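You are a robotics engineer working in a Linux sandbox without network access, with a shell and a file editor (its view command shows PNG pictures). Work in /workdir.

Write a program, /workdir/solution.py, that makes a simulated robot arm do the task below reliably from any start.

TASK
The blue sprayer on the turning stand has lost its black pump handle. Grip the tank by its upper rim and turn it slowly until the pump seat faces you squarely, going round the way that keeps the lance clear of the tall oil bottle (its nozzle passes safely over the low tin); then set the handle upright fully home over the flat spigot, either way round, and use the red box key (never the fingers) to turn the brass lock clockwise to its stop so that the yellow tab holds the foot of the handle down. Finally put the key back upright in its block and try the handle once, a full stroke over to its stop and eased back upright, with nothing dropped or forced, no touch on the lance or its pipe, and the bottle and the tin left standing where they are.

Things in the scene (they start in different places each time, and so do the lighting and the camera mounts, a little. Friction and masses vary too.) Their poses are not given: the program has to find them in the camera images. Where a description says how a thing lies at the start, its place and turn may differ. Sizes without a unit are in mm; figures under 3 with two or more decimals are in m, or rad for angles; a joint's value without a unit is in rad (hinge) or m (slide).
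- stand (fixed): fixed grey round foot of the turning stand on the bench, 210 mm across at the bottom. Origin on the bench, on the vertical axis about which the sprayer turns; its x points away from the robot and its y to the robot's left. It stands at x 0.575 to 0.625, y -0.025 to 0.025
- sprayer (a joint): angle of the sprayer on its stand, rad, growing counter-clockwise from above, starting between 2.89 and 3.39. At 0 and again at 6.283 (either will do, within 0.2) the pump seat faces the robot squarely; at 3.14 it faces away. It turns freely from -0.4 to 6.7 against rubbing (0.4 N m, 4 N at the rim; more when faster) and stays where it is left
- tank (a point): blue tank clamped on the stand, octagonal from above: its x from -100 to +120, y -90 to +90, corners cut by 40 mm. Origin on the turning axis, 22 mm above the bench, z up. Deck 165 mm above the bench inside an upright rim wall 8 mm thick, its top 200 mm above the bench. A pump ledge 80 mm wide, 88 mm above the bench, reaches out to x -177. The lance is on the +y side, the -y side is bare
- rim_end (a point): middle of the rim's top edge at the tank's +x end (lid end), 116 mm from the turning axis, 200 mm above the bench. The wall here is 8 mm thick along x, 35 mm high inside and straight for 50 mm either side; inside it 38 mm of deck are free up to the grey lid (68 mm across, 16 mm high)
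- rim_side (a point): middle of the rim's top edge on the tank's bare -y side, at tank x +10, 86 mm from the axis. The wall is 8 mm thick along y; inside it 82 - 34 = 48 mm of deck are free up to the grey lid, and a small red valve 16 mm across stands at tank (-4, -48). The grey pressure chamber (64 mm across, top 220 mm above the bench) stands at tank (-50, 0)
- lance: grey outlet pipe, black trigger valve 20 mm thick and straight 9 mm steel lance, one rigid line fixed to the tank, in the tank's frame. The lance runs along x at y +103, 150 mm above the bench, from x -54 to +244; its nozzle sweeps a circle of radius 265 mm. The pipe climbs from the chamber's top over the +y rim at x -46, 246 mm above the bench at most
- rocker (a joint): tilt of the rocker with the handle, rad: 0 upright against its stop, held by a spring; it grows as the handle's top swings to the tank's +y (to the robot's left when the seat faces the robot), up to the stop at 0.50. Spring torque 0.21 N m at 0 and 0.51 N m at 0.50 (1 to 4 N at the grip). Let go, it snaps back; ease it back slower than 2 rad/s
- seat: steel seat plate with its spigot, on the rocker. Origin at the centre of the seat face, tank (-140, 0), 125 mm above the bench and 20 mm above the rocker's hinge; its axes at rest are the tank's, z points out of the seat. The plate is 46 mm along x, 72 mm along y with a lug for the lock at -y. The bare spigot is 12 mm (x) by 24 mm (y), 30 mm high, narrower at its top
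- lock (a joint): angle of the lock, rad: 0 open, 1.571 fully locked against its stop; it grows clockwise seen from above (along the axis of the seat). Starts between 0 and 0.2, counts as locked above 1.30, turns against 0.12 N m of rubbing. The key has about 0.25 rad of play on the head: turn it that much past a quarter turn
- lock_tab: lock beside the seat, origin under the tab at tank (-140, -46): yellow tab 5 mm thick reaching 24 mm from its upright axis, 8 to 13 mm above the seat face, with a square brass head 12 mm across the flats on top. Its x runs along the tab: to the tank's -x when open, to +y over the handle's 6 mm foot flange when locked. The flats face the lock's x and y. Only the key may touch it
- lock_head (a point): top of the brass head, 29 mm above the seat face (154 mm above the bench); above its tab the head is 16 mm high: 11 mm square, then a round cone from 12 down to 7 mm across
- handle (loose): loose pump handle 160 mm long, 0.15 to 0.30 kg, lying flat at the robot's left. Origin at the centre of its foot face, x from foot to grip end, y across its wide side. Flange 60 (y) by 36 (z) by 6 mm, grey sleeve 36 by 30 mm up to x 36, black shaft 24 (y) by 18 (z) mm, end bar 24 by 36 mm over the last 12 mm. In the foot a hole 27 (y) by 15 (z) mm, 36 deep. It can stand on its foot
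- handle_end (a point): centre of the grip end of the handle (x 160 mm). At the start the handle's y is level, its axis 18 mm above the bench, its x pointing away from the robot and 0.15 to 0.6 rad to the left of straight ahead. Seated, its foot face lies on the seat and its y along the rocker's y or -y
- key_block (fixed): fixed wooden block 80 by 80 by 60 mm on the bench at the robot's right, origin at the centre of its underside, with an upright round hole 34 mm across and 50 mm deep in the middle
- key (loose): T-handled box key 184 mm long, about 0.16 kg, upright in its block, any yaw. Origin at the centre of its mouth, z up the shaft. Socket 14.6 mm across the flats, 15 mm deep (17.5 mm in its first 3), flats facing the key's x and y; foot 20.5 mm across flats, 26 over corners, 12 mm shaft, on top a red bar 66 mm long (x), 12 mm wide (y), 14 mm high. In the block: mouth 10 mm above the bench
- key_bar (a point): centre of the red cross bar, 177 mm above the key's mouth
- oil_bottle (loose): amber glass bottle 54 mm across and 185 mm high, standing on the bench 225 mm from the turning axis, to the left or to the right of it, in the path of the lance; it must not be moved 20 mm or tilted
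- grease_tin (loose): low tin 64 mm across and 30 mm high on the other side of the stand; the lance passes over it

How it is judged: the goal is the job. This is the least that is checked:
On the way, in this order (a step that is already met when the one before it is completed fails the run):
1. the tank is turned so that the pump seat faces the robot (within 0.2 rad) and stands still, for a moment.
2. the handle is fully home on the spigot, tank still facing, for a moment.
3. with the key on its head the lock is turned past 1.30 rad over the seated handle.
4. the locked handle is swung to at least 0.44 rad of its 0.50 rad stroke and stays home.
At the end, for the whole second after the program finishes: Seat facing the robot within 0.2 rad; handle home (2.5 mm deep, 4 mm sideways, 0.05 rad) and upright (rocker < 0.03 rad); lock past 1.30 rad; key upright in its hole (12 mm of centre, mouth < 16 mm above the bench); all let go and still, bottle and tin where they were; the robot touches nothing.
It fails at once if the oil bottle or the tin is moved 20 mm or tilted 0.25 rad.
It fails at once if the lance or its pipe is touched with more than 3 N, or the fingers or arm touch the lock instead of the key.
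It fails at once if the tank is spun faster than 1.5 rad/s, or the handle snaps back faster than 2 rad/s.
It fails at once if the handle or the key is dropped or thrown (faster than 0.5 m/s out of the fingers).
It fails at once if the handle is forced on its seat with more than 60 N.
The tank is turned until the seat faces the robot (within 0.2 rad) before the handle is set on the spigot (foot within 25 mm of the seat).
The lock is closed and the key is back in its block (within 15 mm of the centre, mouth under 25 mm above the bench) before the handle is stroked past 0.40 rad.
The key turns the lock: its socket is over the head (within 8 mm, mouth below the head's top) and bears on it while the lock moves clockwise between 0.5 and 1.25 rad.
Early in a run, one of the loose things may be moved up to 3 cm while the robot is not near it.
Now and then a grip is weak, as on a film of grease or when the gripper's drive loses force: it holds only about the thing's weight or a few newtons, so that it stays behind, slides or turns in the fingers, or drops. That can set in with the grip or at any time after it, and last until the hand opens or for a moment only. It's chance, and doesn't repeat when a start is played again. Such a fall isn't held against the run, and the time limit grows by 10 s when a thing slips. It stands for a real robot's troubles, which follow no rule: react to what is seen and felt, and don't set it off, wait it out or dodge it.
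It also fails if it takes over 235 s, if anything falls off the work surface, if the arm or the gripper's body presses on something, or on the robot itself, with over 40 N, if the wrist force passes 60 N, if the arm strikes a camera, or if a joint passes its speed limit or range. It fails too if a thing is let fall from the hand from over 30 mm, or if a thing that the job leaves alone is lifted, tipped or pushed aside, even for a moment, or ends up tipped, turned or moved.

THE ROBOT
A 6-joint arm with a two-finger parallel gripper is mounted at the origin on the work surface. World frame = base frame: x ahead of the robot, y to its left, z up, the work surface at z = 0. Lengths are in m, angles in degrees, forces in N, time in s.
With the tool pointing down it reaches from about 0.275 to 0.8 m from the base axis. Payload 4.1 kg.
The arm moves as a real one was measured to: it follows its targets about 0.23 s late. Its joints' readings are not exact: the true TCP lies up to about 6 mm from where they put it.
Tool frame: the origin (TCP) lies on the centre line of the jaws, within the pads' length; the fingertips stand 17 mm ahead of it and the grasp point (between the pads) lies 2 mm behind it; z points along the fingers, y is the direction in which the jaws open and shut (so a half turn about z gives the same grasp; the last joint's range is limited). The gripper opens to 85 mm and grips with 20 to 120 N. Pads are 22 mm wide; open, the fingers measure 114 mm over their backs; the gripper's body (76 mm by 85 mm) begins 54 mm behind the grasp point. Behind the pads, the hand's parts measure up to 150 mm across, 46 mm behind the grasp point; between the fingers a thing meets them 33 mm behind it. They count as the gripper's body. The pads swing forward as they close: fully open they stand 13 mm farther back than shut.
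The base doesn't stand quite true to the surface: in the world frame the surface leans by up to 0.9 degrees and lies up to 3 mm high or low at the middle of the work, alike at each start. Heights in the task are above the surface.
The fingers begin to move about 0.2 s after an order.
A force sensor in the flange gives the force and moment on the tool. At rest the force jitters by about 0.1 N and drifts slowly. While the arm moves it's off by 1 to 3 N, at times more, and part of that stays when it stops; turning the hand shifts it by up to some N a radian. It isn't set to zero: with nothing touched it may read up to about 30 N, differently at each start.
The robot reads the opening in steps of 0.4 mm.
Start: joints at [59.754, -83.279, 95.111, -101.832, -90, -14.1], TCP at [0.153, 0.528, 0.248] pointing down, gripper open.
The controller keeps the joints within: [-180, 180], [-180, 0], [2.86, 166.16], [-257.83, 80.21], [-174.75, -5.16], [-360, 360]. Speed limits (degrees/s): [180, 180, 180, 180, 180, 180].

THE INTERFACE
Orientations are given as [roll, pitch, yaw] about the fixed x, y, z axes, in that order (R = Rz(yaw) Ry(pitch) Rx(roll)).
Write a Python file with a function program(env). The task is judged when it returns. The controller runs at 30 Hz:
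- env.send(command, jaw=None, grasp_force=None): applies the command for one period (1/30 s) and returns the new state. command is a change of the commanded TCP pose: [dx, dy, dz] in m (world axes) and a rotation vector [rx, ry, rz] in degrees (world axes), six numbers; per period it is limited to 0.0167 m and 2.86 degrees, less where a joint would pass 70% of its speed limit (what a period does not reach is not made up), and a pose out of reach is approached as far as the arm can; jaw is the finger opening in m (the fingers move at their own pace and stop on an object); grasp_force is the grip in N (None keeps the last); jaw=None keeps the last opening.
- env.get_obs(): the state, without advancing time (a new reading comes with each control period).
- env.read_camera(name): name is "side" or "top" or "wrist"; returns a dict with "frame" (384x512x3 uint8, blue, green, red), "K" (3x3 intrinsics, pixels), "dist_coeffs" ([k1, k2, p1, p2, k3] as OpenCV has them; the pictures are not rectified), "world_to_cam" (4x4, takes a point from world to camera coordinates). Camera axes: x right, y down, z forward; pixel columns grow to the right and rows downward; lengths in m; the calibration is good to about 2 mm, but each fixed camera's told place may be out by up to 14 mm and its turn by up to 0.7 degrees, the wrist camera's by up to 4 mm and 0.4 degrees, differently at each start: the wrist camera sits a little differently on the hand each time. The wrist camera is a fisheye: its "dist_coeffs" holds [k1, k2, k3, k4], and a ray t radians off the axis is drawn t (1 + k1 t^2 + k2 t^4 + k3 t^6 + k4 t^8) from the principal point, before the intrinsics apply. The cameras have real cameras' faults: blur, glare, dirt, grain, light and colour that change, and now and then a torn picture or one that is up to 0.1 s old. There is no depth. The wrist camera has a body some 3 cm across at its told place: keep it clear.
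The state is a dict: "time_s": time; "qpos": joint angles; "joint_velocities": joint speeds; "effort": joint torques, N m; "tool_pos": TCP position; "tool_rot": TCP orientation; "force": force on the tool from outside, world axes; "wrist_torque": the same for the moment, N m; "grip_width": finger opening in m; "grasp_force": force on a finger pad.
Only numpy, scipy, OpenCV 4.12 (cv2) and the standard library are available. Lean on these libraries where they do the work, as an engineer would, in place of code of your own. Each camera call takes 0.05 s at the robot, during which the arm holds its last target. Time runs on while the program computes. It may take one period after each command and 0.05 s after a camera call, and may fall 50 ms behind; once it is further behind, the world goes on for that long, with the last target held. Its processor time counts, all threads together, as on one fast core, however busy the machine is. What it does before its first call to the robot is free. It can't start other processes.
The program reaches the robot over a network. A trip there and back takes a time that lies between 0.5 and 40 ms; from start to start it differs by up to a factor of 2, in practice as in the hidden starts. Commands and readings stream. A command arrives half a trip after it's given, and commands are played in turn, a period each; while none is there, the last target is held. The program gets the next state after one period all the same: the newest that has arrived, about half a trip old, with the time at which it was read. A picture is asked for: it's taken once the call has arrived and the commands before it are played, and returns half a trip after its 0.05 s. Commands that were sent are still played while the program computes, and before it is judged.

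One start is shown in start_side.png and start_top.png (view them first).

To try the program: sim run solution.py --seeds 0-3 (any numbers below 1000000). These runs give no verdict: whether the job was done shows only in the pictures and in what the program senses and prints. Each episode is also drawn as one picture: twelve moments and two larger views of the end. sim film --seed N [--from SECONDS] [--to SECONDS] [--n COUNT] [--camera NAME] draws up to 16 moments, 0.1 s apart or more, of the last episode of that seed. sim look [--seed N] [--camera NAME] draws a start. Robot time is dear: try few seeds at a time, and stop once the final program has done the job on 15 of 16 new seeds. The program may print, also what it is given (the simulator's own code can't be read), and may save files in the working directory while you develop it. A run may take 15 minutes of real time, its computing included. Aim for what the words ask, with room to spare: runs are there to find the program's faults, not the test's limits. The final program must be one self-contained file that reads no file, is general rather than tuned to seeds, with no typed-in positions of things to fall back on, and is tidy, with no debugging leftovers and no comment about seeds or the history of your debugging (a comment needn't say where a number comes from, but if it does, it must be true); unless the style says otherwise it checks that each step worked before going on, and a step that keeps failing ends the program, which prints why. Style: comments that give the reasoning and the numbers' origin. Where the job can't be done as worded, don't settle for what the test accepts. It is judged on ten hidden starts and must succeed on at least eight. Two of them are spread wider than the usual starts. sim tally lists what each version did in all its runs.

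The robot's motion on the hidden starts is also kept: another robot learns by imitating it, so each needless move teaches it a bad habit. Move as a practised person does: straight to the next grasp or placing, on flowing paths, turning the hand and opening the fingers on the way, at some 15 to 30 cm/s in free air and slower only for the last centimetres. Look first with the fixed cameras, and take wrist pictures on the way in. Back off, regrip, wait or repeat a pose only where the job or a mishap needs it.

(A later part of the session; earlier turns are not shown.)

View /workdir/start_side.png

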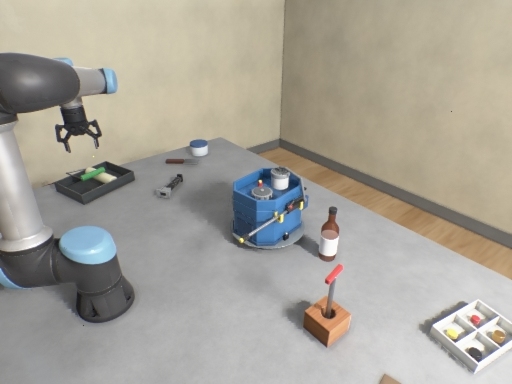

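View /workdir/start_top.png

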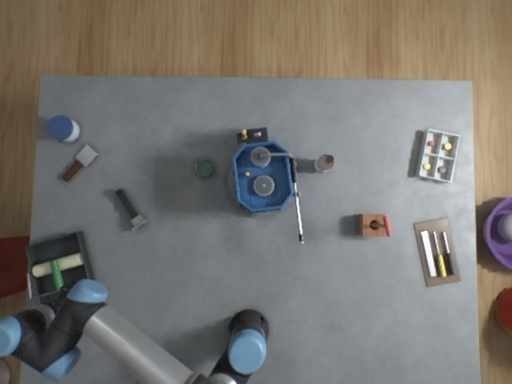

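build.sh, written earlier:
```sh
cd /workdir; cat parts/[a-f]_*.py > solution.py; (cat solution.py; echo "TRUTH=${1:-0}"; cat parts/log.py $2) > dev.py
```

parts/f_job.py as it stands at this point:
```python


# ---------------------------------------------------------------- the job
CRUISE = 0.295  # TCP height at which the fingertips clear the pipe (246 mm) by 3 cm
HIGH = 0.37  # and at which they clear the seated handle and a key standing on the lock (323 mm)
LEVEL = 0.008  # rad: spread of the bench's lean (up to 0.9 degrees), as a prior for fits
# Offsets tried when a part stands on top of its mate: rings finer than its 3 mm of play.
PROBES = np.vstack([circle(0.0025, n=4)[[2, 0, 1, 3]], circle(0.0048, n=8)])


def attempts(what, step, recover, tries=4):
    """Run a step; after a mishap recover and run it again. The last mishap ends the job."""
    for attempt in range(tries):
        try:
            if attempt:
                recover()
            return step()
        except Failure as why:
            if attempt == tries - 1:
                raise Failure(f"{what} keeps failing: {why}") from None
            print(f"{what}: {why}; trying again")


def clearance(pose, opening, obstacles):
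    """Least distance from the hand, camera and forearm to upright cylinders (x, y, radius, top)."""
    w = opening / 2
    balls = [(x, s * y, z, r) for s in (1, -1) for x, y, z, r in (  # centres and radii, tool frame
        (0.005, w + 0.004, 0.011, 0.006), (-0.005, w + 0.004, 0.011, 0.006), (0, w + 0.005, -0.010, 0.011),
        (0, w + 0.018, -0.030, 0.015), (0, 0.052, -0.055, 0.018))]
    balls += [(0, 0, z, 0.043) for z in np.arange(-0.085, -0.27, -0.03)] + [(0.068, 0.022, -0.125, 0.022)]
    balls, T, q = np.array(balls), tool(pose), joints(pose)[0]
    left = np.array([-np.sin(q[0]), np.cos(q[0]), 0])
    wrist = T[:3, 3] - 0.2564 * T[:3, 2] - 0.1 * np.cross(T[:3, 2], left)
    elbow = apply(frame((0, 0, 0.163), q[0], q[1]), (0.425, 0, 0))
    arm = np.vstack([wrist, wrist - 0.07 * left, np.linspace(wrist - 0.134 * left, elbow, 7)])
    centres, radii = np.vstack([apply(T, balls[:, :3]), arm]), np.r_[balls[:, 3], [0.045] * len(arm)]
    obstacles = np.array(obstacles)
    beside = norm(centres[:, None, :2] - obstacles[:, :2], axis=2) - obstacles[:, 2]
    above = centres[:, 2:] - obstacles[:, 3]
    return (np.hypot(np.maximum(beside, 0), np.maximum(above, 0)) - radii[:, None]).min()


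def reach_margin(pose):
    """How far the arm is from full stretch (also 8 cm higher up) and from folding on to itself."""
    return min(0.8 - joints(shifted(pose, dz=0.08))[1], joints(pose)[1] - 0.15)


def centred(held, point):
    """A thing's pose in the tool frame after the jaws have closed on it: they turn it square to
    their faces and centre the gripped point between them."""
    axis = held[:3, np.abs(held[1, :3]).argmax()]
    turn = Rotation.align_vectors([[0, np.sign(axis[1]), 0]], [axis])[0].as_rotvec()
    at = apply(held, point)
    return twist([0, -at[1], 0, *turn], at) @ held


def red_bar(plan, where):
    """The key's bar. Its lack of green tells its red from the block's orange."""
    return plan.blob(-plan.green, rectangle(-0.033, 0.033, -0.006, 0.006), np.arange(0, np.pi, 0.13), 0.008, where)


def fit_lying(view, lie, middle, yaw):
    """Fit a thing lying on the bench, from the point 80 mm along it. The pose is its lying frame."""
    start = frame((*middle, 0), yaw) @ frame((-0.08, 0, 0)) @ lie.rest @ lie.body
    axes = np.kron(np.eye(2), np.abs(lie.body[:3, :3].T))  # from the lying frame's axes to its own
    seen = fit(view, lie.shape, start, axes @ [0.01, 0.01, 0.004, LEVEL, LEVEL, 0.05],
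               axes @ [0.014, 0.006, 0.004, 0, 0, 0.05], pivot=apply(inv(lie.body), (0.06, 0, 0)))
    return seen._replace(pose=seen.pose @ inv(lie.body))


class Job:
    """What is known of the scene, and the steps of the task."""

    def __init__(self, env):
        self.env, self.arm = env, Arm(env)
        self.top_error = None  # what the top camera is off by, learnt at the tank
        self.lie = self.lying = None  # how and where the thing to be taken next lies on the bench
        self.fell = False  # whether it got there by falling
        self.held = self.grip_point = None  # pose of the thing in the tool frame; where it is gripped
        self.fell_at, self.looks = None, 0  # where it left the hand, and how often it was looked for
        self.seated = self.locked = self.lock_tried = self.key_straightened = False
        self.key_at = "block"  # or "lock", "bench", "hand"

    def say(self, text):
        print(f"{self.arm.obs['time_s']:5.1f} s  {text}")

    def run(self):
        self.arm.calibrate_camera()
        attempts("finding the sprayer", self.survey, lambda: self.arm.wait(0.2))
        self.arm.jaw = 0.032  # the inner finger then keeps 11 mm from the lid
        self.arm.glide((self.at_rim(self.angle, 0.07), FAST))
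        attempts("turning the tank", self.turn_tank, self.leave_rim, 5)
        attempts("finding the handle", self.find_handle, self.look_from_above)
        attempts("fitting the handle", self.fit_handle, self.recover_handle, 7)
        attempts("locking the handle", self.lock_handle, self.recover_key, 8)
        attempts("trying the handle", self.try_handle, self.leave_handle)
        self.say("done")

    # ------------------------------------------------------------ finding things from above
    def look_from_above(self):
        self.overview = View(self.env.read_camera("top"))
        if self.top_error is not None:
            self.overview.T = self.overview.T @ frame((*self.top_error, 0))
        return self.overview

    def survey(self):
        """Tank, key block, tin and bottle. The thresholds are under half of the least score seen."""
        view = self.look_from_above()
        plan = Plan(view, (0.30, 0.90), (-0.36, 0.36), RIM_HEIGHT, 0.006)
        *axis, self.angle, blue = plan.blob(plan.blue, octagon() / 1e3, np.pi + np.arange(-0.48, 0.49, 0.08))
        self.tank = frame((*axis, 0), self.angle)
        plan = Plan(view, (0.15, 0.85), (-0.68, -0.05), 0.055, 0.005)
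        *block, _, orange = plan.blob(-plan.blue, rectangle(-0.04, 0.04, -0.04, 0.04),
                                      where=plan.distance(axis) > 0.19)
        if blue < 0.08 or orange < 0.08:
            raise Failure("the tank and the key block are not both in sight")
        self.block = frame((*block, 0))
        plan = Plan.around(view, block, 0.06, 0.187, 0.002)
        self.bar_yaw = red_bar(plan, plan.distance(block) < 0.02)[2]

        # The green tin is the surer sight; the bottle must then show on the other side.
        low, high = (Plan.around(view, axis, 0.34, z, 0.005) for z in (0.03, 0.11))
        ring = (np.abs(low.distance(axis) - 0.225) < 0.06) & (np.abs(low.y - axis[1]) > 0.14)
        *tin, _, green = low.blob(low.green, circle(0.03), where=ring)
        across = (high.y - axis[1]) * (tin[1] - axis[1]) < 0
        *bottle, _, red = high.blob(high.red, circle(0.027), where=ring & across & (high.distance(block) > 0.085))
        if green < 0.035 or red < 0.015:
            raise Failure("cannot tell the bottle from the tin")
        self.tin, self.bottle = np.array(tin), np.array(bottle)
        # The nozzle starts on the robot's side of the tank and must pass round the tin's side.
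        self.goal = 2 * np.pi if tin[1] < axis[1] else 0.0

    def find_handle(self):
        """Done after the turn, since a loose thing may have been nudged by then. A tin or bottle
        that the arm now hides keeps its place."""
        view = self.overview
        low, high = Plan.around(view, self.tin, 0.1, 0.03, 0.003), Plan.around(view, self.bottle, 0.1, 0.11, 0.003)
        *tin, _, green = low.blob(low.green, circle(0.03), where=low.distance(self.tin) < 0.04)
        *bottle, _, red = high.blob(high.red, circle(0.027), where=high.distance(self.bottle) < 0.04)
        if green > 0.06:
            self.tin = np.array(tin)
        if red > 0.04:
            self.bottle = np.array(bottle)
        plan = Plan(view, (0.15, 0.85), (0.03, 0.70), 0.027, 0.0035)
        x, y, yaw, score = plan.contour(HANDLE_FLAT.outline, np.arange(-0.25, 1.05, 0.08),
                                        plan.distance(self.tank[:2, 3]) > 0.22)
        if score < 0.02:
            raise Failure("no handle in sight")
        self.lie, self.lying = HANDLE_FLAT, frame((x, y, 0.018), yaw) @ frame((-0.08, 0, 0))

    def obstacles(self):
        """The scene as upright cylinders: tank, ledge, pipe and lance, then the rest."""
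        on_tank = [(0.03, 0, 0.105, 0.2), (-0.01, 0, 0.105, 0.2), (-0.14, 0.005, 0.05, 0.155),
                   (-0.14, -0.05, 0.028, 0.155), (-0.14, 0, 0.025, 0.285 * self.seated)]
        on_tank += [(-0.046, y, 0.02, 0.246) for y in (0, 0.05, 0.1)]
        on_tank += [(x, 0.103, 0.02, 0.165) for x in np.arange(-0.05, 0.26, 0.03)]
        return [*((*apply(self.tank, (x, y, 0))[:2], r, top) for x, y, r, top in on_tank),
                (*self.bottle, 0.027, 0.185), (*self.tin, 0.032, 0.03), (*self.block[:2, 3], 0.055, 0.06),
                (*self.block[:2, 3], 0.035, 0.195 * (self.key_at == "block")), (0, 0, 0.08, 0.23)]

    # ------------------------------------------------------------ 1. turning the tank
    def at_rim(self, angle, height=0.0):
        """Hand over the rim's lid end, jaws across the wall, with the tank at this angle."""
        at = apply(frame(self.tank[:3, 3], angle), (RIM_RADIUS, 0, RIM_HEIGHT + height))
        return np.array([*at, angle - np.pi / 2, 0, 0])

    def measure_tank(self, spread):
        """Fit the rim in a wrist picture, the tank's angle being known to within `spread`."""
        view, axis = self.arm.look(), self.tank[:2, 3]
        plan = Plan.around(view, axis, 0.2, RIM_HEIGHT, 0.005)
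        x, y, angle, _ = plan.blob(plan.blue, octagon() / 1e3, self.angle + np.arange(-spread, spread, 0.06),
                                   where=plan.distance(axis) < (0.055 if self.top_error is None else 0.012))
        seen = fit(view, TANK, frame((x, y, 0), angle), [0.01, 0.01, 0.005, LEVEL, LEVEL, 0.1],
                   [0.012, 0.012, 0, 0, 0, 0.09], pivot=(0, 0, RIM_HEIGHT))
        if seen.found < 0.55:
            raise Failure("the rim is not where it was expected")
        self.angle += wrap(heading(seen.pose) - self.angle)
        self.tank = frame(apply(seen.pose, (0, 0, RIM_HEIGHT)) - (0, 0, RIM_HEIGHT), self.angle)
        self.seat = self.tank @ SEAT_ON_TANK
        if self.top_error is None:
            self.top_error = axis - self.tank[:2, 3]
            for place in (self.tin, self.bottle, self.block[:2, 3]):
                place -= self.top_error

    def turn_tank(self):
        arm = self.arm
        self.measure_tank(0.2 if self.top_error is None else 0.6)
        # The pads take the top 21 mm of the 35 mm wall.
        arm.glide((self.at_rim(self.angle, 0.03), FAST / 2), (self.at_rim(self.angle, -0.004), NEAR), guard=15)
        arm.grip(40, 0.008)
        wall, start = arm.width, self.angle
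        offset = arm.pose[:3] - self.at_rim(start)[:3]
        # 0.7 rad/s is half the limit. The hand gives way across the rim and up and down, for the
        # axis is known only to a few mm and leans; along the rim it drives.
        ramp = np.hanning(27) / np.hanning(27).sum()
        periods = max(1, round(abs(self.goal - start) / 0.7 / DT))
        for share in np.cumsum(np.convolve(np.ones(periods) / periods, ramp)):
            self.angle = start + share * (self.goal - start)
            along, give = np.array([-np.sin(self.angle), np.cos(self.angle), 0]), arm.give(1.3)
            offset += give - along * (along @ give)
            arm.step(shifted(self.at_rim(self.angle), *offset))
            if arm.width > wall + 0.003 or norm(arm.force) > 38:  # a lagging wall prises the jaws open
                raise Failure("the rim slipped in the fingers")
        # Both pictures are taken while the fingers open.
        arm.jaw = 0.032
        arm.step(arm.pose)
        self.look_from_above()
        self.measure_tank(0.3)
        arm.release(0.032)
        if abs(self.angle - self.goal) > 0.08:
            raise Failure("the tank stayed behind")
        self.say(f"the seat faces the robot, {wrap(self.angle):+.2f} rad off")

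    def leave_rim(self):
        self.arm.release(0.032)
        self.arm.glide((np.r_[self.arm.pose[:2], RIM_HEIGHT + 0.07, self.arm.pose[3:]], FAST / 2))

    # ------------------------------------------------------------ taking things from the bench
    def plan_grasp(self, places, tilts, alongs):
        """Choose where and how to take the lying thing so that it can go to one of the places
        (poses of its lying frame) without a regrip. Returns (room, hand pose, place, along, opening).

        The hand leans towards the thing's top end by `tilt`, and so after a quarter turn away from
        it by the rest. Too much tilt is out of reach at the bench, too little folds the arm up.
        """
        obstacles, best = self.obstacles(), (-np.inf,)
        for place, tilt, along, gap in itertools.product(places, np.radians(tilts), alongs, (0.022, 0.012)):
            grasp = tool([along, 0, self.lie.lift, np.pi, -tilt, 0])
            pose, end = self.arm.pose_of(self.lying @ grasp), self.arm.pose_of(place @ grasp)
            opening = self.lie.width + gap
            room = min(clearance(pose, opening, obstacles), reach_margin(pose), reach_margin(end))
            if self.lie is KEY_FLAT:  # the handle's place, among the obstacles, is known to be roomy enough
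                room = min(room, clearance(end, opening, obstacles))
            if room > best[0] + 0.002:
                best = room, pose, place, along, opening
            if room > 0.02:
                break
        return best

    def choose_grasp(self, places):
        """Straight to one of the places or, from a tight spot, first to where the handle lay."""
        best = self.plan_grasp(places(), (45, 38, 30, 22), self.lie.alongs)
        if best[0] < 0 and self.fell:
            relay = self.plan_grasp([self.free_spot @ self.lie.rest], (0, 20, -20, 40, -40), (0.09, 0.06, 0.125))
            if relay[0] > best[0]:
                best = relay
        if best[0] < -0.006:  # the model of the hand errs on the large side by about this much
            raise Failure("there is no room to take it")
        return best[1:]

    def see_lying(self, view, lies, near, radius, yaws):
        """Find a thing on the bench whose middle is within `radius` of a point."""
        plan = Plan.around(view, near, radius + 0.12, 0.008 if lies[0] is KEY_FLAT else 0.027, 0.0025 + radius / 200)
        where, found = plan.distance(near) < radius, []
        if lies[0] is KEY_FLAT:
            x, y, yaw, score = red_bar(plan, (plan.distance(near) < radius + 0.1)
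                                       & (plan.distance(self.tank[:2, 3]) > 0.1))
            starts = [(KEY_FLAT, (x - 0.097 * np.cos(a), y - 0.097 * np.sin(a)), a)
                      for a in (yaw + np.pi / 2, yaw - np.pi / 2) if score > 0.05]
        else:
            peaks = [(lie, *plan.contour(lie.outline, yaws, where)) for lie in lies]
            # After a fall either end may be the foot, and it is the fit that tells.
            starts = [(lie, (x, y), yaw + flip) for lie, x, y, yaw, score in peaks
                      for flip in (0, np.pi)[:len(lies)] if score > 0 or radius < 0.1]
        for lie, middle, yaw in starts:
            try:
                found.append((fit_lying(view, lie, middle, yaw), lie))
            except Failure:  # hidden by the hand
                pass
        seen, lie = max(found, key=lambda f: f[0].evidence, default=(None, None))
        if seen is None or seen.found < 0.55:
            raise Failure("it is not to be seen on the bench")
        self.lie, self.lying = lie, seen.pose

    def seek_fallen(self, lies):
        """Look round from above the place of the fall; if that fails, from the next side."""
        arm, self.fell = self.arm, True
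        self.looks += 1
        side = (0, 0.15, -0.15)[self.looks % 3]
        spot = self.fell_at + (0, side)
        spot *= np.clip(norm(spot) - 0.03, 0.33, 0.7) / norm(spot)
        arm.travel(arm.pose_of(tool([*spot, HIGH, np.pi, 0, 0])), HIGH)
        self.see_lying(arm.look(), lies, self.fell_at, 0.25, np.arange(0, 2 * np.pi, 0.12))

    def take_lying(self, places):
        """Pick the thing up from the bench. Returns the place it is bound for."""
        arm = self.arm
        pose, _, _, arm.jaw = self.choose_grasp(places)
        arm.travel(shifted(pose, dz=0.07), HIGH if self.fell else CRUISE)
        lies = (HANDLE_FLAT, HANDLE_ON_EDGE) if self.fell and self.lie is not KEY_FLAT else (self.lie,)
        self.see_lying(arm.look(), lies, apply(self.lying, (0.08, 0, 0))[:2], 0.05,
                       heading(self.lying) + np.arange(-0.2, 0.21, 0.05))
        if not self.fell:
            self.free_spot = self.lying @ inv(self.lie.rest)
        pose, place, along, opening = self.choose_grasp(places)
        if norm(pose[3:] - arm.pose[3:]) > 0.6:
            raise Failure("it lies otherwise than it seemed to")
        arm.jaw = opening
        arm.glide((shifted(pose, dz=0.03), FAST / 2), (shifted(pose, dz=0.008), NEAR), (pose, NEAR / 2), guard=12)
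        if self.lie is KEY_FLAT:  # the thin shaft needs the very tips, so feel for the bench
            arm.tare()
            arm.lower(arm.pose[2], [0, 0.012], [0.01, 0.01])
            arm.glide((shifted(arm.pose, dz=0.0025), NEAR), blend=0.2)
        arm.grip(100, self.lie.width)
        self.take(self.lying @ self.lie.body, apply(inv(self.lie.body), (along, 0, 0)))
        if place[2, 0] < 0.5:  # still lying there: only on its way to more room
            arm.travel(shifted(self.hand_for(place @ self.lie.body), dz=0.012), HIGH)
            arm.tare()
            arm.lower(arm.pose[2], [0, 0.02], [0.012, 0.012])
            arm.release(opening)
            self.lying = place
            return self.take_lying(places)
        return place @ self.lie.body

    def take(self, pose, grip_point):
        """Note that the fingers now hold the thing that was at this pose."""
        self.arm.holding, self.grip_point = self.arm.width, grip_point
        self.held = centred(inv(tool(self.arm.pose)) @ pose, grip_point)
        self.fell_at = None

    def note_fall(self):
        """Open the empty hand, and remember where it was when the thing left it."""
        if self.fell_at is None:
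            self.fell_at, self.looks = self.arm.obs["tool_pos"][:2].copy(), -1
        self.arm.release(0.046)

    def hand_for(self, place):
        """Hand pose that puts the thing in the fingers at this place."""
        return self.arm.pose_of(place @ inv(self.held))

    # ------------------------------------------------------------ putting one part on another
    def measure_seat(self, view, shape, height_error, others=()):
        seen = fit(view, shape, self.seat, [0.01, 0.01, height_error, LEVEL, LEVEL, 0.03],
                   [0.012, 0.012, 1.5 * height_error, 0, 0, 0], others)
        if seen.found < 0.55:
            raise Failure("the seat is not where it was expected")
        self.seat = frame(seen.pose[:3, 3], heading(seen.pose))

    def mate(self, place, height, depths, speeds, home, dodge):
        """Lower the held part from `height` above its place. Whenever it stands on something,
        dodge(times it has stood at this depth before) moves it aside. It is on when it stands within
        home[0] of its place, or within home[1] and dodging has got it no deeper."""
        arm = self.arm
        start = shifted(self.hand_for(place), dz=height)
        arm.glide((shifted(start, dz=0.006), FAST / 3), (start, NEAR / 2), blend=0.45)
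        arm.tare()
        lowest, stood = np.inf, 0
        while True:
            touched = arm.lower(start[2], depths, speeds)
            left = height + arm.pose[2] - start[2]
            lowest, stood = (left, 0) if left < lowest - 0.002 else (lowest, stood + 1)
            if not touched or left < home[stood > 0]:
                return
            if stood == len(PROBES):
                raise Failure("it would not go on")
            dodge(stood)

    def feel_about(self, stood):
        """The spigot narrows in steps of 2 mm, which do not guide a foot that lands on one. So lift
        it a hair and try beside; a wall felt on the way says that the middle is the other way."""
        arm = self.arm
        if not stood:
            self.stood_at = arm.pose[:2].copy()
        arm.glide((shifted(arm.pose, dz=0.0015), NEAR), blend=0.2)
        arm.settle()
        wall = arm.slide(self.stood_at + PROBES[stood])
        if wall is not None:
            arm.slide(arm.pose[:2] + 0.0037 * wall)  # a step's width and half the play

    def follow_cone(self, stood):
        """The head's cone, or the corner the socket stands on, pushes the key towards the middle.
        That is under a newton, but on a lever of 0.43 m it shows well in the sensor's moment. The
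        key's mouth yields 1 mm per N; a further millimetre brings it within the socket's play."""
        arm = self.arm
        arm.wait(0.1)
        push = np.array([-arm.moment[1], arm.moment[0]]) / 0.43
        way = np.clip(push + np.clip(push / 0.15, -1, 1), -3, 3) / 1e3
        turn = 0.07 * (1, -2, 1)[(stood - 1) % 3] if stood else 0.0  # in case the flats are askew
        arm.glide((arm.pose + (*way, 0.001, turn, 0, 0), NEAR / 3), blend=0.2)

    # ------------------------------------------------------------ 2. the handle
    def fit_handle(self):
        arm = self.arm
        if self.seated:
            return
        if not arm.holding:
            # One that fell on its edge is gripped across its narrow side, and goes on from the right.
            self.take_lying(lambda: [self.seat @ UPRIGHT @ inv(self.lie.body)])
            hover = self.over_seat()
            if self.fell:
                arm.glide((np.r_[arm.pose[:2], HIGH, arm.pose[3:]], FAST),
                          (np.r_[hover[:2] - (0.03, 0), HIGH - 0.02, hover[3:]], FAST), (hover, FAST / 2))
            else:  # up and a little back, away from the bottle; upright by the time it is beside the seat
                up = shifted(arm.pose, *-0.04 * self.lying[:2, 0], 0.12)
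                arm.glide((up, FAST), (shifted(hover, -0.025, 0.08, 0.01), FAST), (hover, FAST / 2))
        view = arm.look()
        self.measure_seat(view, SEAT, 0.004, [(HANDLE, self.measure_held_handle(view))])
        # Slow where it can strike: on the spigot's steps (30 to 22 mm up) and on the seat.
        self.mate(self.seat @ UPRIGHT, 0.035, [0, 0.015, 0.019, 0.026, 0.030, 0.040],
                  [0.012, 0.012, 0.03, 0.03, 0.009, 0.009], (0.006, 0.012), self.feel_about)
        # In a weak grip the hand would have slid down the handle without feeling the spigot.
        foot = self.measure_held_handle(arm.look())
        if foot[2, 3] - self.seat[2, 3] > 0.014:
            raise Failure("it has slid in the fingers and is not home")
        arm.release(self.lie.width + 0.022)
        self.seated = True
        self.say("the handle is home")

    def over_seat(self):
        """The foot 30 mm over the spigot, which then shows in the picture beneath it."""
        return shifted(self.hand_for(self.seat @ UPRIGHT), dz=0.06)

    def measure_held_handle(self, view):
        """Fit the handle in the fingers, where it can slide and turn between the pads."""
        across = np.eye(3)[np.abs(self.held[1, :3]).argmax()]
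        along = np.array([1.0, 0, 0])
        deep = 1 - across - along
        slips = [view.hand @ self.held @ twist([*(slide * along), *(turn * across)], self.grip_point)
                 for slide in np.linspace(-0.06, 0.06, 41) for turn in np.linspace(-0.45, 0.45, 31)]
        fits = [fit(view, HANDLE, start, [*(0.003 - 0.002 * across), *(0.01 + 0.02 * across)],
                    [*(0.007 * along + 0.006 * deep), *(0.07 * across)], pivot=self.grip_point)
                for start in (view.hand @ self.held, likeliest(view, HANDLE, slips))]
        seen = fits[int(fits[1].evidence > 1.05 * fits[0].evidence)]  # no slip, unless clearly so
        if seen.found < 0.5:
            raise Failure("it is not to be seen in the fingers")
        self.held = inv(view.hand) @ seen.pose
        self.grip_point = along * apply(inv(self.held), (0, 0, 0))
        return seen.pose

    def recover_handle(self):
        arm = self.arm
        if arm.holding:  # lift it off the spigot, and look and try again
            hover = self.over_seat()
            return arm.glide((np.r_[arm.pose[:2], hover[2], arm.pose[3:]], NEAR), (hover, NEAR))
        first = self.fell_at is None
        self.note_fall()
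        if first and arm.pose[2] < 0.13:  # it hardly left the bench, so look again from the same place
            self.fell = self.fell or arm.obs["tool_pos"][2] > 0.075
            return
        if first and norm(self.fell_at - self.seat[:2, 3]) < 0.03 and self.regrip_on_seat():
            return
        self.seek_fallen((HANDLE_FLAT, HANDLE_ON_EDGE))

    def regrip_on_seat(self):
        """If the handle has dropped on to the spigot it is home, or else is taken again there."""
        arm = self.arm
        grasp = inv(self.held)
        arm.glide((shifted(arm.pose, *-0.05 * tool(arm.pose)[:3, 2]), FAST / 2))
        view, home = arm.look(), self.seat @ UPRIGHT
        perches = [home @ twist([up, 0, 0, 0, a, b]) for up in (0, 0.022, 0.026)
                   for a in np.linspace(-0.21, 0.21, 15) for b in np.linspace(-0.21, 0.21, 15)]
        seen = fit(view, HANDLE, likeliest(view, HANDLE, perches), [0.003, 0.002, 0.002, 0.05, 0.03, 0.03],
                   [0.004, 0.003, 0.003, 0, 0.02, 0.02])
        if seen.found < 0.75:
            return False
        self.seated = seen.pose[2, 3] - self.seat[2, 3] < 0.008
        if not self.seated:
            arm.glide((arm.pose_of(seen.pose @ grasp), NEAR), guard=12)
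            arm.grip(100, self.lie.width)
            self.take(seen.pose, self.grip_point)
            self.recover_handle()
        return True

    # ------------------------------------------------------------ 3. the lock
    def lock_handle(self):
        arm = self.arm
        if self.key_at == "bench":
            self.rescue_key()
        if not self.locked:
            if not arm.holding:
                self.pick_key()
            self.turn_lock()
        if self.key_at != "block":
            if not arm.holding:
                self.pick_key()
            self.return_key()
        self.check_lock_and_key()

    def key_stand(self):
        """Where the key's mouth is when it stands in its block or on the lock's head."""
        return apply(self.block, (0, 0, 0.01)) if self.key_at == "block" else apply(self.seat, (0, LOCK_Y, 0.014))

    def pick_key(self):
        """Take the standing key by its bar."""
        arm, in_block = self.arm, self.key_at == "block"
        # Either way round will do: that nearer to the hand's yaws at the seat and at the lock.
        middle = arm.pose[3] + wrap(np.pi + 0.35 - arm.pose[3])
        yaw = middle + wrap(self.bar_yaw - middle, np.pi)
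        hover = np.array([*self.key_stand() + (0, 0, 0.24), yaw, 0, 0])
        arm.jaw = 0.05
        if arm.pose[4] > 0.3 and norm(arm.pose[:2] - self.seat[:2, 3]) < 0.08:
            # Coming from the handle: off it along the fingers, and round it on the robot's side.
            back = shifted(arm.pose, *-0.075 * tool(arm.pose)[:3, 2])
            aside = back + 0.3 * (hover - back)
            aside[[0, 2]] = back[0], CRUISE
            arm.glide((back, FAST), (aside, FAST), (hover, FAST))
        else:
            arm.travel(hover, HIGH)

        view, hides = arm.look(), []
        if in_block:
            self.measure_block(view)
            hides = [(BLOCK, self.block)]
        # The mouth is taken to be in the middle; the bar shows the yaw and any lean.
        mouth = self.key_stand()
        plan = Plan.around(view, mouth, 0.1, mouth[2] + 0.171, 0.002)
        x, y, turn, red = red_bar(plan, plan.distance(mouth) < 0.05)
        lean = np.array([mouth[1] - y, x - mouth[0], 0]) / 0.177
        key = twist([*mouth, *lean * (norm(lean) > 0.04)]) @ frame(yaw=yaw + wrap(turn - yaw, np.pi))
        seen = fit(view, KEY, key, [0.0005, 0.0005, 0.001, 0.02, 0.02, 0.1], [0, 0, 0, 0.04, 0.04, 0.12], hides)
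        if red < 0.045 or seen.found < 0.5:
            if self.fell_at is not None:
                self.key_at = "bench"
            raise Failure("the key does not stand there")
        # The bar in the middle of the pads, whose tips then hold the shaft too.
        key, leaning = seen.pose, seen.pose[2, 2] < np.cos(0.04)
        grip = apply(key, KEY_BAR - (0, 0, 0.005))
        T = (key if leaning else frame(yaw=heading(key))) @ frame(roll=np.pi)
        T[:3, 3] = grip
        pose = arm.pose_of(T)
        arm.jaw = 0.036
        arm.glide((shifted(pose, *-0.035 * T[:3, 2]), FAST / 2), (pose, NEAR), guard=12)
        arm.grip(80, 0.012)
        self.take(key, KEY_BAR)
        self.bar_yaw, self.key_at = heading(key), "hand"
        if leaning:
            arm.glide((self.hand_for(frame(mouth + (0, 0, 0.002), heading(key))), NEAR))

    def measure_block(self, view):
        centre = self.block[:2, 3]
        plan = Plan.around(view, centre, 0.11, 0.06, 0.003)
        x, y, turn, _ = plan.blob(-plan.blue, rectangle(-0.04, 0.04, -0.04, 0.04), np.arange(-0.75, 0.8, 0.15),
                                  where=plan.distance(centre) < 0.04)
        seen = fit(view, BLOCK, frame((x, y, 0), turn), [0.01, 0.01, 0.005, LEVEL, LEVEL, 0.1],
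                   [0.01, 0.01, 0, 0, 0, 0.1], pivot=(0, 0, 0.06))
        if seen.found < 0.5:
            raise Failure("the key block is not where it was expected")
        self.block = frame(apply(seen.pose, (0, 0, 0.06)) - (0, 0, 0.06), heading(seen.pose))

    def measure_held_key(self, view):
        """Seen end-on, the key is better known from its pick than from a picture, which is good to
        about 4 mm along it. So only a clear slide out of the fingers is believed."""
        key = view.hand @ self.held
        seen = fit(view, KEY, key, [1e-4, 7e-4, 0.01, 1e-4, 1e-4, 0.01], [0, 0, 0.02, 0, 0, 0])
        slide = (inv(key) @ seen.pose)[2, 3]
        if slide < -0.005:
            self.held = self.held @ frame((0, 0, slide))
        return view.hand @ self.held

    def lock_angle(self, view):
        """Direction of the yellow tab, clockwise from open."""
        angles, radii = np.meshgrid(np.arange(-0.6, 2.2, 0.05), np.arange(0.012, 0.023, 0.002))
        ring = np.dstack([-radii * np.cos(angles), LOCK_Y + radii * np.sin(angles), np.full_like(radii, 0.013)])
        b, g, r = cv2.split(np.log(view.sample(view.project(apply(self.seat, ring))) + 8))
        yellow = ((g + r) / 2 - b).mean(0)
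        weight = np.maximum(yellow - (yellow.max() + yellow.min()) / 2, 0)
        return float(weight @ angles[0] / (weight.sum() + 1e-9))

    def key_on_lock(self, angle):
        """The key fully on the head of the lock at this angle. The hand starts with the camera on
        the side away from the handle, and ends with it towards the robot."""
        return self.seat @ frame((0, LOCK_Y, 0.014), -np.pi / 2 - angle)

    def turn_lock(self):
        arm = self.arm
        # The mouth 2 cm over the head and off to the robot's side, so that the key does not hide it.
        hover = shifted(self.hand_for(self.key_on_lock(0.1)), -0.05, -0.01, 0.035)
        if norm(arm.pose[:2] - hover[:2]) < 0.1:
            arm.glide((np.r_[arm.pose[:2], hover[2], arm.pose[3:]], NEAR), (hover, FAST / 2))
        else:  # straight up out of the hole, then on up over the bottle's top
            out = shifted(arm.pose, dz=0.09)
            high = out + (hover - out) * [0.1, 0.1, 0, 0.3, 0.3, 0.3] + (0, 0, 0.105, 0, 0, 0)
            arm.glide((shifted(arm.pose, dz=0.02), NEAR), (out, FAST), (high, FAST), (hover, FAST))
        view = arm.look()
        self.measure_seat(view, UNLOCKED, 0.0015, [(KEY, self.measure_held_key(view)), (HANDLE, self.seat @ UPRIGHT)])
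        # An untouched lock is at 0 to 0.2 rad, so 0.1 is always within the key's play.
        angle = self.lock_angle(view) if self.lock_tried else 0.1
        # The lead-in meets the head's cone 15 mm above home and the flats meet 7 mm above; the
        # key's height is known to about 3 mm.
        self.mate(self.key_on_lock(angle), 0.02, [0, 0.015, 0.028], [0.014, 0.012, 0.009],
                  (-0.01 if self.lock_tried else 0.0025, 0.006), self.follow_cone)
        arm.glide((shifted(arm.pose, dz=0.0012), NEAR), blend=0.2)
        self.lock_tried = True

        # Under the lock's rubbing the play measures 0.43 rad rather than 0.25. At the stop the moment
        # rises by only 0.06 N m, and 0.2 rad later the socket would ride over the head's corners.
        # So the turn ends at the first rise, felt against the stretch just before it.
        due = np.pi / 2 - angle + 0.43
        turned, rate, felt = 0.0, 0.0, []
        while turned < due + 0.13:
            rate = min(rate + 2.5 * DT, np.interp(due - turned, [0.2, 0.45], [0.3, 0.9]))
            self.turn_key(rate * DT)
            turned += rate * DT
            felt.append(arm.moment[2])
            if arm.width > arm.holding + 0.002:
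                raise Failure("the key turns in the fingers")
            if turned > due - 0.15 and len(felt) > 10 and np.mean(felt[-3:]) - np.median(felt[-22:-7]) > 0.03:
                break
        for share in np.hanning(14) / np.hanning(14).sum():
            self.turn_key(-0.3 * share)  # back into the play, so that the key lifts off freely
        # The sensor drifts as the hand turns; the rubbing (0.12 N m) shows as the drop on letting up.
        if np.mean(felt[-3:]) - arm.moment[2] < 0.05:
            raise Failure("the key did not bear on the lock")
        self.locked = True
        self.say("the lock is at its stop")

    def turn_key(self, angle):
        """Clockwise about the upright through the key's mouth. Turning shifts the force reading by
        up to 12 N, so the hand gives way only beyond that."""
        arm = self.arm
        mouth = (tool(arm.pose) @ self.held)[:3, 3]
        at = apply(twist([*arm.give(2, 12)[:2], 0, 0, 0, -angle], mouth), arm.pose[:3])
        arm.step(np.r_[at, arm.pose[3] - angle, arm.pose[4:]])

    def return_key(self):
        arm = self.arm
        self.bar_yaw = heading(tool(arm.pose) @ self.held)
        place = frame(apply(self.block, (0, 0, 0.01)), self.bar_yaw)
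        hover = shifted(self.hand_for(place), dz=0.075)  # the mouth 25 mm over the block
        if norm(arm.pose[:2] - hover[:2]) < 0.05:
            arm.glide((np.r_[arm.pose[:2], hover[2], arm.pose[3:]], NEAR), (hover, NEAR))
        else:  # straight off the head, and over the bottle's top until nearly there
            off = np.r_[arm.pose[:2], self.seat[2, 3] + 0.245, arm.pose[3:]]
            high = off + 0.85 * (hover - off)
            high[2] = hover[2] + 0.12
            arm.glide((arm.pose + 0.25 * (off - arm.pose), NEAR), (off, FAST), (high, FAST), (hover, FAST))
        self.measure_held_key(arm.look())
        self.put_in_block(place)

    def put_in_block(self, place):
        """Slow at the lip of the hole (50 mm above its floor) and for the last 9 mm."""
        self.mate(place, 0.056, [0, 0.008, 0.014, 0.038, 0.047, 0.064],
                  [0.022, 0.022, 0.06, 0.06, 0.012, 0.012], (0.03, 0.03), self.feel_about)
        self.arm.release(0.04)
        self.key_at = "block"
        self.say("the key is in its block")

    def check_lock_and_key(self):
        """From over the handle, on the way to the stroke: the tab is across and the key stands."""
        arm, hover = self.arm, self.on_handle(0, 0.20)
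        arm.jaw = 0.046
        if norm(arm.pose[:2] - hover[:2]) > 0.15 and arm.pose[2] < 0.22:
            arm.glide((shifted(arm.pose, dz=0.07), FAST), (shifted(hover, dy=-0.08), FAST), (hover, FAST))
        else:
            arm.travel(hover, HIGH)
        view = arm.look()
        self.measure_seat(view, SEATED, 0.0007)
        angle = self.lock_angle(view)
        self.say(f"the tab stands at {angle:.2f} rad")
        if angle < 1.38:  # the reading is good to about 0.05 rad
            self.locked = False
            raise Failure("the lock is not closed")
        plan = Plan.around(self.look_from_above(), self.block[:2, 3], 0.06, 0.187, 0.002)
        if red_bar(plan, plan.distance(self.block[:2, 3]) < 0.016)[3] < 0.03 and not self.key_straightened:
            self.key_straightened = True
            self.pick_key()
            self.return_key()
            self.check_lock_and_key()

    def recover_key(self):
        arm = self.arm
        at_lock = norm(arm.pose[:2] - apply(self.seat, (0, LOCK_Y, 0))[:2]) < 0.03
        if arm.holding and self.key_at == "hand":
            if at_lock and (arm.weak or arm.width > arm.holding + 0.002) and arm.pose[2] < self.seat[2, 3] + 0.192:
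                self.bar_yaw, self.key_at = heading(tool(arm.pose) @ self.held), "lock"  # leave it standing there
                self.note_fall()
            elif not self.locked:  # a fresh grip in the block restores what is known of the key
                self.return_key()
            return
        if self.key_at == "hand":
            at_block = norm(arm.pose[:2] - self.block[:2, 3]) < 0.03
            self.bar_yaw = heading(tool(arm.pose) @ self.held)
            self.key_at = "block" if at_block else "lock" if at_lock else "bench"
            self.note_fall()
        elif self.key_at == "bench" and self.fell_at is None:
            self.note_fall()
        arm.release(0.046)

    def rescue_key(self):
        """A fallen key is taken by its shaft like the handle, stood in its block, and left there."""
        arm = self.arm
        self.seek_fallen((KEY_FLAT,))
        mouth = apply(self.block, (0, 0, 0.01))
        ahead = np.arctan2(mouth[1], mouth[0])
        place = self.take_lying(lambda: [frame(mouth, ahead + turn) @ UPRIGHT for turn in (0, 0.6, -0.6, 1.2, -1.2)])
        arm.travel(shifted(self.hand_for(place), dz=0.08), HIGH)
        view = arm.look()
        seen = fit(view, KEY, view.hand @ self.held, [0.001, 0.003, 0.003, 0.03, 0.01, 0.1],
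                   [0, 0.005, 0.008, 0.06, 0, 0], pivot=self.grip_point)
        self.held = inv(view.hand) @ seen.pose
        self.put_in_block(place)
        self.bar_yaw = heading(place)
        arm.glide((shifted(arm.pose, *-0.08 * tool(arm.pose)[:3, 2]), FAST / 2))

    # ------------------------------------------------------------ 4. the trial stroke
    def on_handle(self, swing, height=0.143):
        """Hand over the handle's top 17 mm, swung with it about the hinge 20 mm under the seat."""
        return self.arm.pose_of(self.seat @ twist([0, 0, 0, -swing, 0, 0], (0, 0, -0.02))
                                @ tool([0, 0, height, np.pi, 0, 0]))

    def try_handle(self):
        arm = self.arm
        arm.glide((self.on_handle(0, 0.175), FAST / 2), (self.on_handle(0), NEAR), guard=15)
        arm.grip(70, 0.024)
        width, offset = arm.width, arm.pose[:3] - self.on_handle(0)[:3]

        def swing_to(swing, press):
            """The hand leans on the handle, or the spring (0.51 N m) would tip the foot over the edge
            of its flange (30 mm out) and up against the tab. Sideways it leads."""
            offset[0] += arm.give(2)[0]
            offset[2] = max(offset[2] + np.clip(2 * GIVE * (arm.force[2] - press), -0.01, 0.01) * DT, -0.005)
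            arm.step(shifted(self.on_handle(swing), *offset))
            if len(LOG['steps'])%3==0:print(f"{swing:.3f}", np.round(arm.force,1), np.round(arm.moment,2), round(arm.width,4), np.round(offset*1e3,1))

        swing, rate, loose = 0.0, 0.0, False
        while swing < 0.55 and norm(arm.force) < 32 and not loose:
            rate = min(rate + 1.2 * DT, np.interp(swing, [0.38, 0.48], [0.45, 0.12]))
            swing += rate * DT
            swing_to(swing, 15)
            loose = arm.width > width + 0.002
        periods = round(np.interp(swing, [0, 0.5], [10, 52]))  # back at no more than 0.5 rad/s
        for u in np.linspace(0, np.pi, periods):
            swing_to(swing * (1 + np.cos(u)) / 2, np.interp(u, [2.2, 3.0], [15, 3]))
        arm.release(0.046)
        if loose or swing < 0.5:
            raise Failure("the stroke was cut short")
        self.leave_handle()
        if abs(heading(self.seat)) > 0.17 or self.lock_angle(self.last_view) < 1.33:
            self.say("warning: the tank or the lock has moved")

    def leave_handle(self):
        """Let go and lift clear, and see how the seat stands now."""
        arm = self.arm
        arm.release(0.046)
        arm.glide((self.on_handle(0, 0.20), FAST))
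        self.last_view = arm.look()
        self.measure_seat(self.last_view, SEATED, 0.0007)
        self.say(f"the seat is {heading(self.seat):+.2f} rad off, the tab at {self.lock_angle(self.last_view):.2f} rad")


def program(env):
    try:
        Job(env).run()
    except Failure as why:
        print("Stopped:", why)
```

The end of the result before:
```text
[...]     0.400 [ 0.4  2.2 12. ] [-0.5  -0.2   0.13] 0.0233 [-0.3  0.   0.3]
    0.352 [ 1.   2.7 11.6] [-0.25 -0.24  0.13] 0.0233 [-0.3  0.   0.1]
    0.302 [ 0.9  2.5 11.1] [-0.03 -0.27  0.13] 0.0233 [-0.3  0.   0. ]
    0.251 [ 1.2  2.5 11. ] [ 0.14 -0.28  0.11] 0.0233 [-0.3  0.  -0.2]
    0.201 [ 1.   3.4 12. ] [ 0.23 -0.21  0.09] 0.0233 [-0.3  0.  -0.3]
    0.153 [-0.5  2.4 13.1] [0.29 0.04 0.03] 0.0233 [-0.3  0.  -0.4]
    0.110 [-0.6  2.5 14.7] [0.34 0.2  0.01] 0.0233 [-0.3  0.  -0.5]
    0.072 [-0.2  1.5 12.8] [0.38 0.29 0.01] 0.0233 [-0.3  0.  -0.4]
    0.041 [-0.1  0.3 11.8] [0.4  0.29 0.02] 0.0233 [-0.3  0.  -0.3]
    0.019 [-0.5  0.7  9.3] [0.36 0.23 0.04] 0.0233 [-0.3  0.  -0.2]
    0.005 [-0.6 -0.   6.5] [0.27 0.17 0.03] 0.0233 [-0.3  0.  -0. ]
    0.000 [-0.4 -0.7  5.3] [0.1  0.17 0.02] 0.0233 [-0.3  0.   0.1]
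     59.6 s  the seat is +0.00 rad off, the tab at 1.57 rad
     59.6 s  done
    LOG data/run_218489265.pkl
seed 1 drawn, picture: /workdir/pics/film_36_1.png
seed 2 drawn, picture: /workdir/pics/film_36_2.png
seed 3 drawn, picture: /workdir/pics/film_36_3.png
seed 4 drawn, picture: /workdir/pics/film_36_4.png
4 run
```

```bash
cd /workdir; python3 - <<'E'
exec(open('/tmp/ed.py').read())
f='f_job.py'
s=open('parts/f_job.py').read()
a=s.index("            if len(LOG['steps'])%3==0");b=s.index("        periods = round(np.interp(swing")
s=s[:a]+'''
        # At the stop the moment against the swing rises by about 0.2 N m each period, five times as
        # fast as anywhere on the way. With the give of the pads that comes by 0.54 rad.
        swing, rate, loose, felt = 0.0, 0.0, False, []
        while swing < 0.55 and norm(arm.force) < 32 and not loose:
            rate = min(rate + 1.2 * DT, np.interp(swing, [0.38, 0.48], [0.45, 0.12]))
            swing += rate * DT
            swing_to(swing, 15)
            felt.append(arm.moment[0])
            loose = arm.width > width + 0.002
            if swing > 0.51 and felt[-4] - felt[-1] > 0.35:
                break
        self.say(f"stroke of {swing:.2f} rad")
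'''+s[b:]
open('parts/f_job.py','w').write(s)
E
sh build.sh 1;  sim run dev.py --seeds 5-12 > /tmp/out.txt; grep -v "drawn" /tmp/out.txt
```

```text
seed 5: ran (60.26 s, 0.64 s of it while the program computed)
  peaks (forces smoothed over 0.04 s; joint_speed as a share of its limit): {'wrist_N': 23.66, 'joint_speed': 0.51}
  printed:
     10.4 s  the seat faces the robot, -0.02 rad off
          plan room 0.032 pitch -45 along 0.090 open 0.046 [392.2 377.9  18. ] 0.07 0.024
          plan room 0.035 pitch -45 along 0.090 open 0.046 [390.67 375.58  23.04] 0.12 0.024
     22.1    lower True [0.05 0.01 1.31] F [-1.6   0.74  7.72] M [ 0.08 -0.91  0.1 ]
    TRUTH handle [0.19 3.49 0.76 3.04] z 1.3
     26.5 s  the handle is home
     36.8    lower True [ 0.09 -0.04  1.2 ] F [-0.43 -0.64 10.93] M [ 0.02  0.29 -0.01]
    TRUTH key [-0.09  3.81 -0.14  4.14] z 1.2
     43.8 s  the lock is at its stop
     49.4    lower True [ 0.14 -0.13 -0.71] F [-0.57  0.82 13.66] M [ 0.44  0.27 -0.01]
     49.8 s  the key is in its block
     52.3 s  the tab stands at 1.38 rad
     55.8 s  stroke of 0.52 rad
     58.8 s  the seat is -0.00 rad off, the tab at 1.42 rad
     58.8 s  done
    LOG data/run_218641435.pkl
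seed 6: ran (26.26 s, 2.58 s of it while the program computed)
  peaks (forces smoothed over 0.04 s; joint_speed as a share of its limit): {'wrist_N': 17.64, 'joint_speed': 0.32}
  printed:
     10.2 s  the seat faces the robot, -0.02 rad off
          plan room 0.006 pitch -30 along 0.090 open 0.046 [178.5  48.3  18. ] -0.01 0.024
    fitting the handle: it is not to be seen on the bench; trying again
          plan room 0.006 pitch -30 along 0.090 open 0.046 [178.5  48.3  18. ] -0.01 0.024
    fitting the handle: it is not to be seen on the bench; trying again
    fitting the handle: it is not to be seen on the bench; trying again
    fitting the handle: it is not to be seen on the bench; trying again
    fitting the handle: it is not to be seen on the bench; trying again
    fitting the handle: it is not to be seen on the bench; trying again
    Stopped: fitting the handle keeps failing: it is not to be seen on the bench
    LOG data/run_218593884.pkl
seed 7: ran (61.28 s, 0.53 s of it while the program computed)
  peaks (forces smoothed over 0.04 s; joint_speed as a share of its limit): {'wrist_N': 24.17, 'joint_speed': 0.48}
  printed:
     10.2 s  the seat faces the robot, -0.01 rad off
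          plan room 0.064 pitch -45 along 0.090 open 0.046 [385.31 348.6   18.  ] 0.31 0.024
          plan room 0.064 pitch -45 along 0.090 open 0.046 [381.8  347.57  21.9 ] 0.34 0.024
     21.8    lower True [0.08 0.01 2.1 ] F [-2.82  1.29  9.21] M [ 0.16 -0.9   0.21]
    TRUTH handle [-1.33  3.1   0.97  3.  ] z 2.1
     25.9 s  the handle is home
     35.7    lower True [ 0.06 -0.1   7.93] F [-0.34 -0.32  4.03] M [-0.21  0.06  0.  ]
     36.9    lower True [-0.54 -2.08  1.22] F [-1.36  0.15 11.5 ] M [ 0.06  0.35 -0.  ]
    TRUTH key [ 0.15  4.03 -2.29  4.35] z 1.2
     44.7 s  the lock is at its stop
     50.4    lower True [ 0.08 -0.1  -0.39] F [-0.18  0.64 12.03] M [0.42 0.15 0.02]
     50.8 s  the key is in its block
     53.3 s  the tab stands at 1.56 rad
     56.8 s  stroke of 0.52 rad
     59.9 s  the seat is -0.00 rad off, the tab at 1.55 rad
     59.9 s  done
    LOG data/run_218642618.pkl
seed 8: ran (64.83 s, 0.62 s of it while the program computed)
  peaks (forces smoothed over 0.04 s; joint_speed as a share of its limit): {'wrist_N': 21.51, 'joint_speed': 0.48}
  printed:
     10.4 s  the seat faces the robot, -0.02 rad off
          plan room 0.047 pitch -45 along 0.090 open 0.046 [415.11 379.26  18.  ] 0.23 0.024
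          plan room 0.047 pitch -45 along 0.090 open 0.046 [414.58 376.21  22.39] 0.23 0.024
     22.8    lower False [ 0.01 -0.   -5.01] F [-0.28 -0.77  3.77] M [ 0.04 -0.62 -0.02]
    TRUTH handle [ 5.63 11.29 -0.37  3.29] z -5.0
     29.9 s  the handle is home
     40.7    lower True [ 0.08 -0.04 -1.07] F [-0.1  -0.12  9.45] M [ 0.04  0.1  -0.01]
    TRUTH key [ 1.21  3.57 -0.63  3.93] z -1.1
     48.5 s  the lock is at its stop
     54.1    lower True [ 0.11 -0.11 -0.38] F [-0.64  0.89 12.49] M [0.47 0.2  0.  ]
     54.5 s  the key is in its block
     56.8 s  the tab stands at 1.54 rad
     60.4 s  stroke of 0.52 rad
     63.4 s  the seat is -0.01 rad off, the tab at 1.54 rad
     63.4 s  done
    LOG data/run_218656445.pkl
seed 9: ran (60.58 s, 0.7 s of it while the program computed)
  peaks (forces smoothed over 0.04 s; joint_speed as a share of its limit): {'wrist_N': 24.71, 'joint_speed': 0.47}
  printed:
     10.9 s  the seat faces the robot, -0.00 rad off
          plan room 0.040 pitch -45 along 0.090 open 0.046 [354.86 329.37  18.  ] 0.63 0.024
          plan room 0.040 pitch -45 along 0.090 open 0.046 [349.32 321.95  23.24] 0.63 0.024
     22.9    lower True [0.07 0.02 1.33] F [-1.23  0.38  7.97] M [ 0.02 -1.02  0.09]
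    TRUTH handle [0.54 3.3  0.61 3.05] z 1.3
     27.2 s  the handle is home
     37.2    lower True [ 0.11 -0.03  0.13] F [-0.39 -0.19 11.39] M [ 0.06  0.3  -0.  ]
    TRUTH key [-0.23  3.78  0.12  4.11] z 0.1
     44.9 s  the lock is at its stop
     50.2    lower True [ 0.19 -0.12 -0.62] F [-0.85  1.41 15.36] M [0.5  0.32 0.  ]
     50.6 s  the key is in its block
     52.7 s  the tab stands at 1.58 rad
     56.2 s  stroke of 0.52 rad
     59.2 s  the seat is +0.02 rad off, the tab at 1.63 rad
     59.2 s  done
    LOG data/run_218682471.pkl
seed 10: ran (88.02 s, 0.76 s of it while the program computed)
  peaks (forces smoothed over 0.04 s; joint_speed as a share of its limit): {'wrist_N': 21.14, 'joint_speed': 0.47}
  printed:
     10.9 s  the seat faces the robot, -0.01 rad off
          plan room 0.008 pitch -45 along 0.075 open 0.046 [462.9  284.04  18.  ] 0.15 0.024
          plan room 0.013 pitch -45 along 0.075 open 0.046 [458.73 286.65  22.69] 0.16 0.024
     22.4    lower True [ 0.11 -0.    1.46] F [-0.75  0.6   7.63] M [-0.07 -1.06  0.06]
    TRUTH handle [-0.44  3.28  0.61  3.01] z 1.5
     26.6 s  the handle is home
     36.4    lower True [ 0.08 -0.02  0.13] F [-0.   -0.3   4.96] M [0.03 0.13 0.01]
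    TRUTH key [-0.41  5.21  5.63 11.22] z 0.1
     46.5 s  the lock is at its stop
     52.2    lower True [ 0.1  -0.07 -3.1 ] F [0.33 0.37 5.14] M [ 0.12  0.05 -0.01]
     52.5 s  the key is in its block
     54.8 s  the tab stands at 1.36 rad
    locking the handle: the lock is not closed; trying again
     64.5    lower True [ 0.06 -0.01  9.14] F [-0.01 -0.22  3.32] M [-0.04  0.02 -0.  ]
     65.9    lower True [ 1.35 -1.68 -0.4 ] F [ 0.12 -0.44  8.75] M [-0.03  0.2  -0.01]
     66.5    lower True [-0.3  -1.56 -0.37] F [ 0.9  -0.64  8.97] M [-0.18 -0.21 -0.02]
    TRUTH key [ 1.31  3.   -2.53  3.1 ] z -0.4
     71.8 s  the lock is at its stop
     77.3    lower True [ 0.06 -0.06 -0.06] F [-0.75  0.4   9.85] M [ 0.25  0.32 -0.  ]
     77.7 s  the key is in its block
     80.0 s  the tab stands at 1.40 rad
     83.5 s  stroke of 0.53 rad
     86.6 s  the seat is -0.03 rad off, the tab at 1.42 rad
     86.6 s  done
    LOG data/run_218784177.pkl
seed 11: stopped at 4.60 s: the force at the wrist passed 60 N (4.6 s, 0.1 s of it while the program computed)
  peaks (forces smoothed over 0.04 s; joint_speed as a share of its limit): {'wrist_N': 65.42, 'joint_speed': 0.22}
  printed:
    LOG data/run_218654375.pkl
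seed 12: ran (69.18 s, 0.58 s of it while the program computed)
  peaks (forces smoothed over 0.04 s; joint_speed as a share of its limit): {'wrist_N': 21.0, 'joint_speed': 0.45}
  printed:
     10.4 s  the seat faces the robot, +0.01 rad off
          plan room 0.057 pitch -45 along 0.090 open 0.046 [332.91 406.35  18.  ] 0.87 0.024
          plan room 0.057 pitch -45 along 0.090 open 0.046 [325.92 397.89  23.39] 0.87 0.024
     22.9    lower True [0.06 0.   1.9 ] F [-0.92  0.82  7.71] M [ 0.13 -1.07  0.16]
    TRUTH handle [0.09 3.29 1.06 2.9 ] z 1.9
     27.2 s  the handle is home
    locking the handle: it slipped out of the fingers; trying again
     42.4    lower False [ 0.    0.   -8.22] F [-0.34  0.08  4.64] M [-0.02  0.09  0.01]
    TRUTH key [-1.15  4.99  5.65 11.24] z -8.2
     53.2 s  the lock is at its stop
     58.5    lower True [ 0.12 -0.1   0.48] F [-0.77  0.79 11.68] M [ 0.34  0.16 -0.01]
     58.9 s  the key is in its block
     61.2 s  the tab stands at 1.59 rad
     64.7 s  stroke of 0.53 rad
     67.8 s  the seat is +0.01 rad off, the tab at 1.62 rad
     67.8 s  done
    LOG data/run_218801451.pkl
8 run
```

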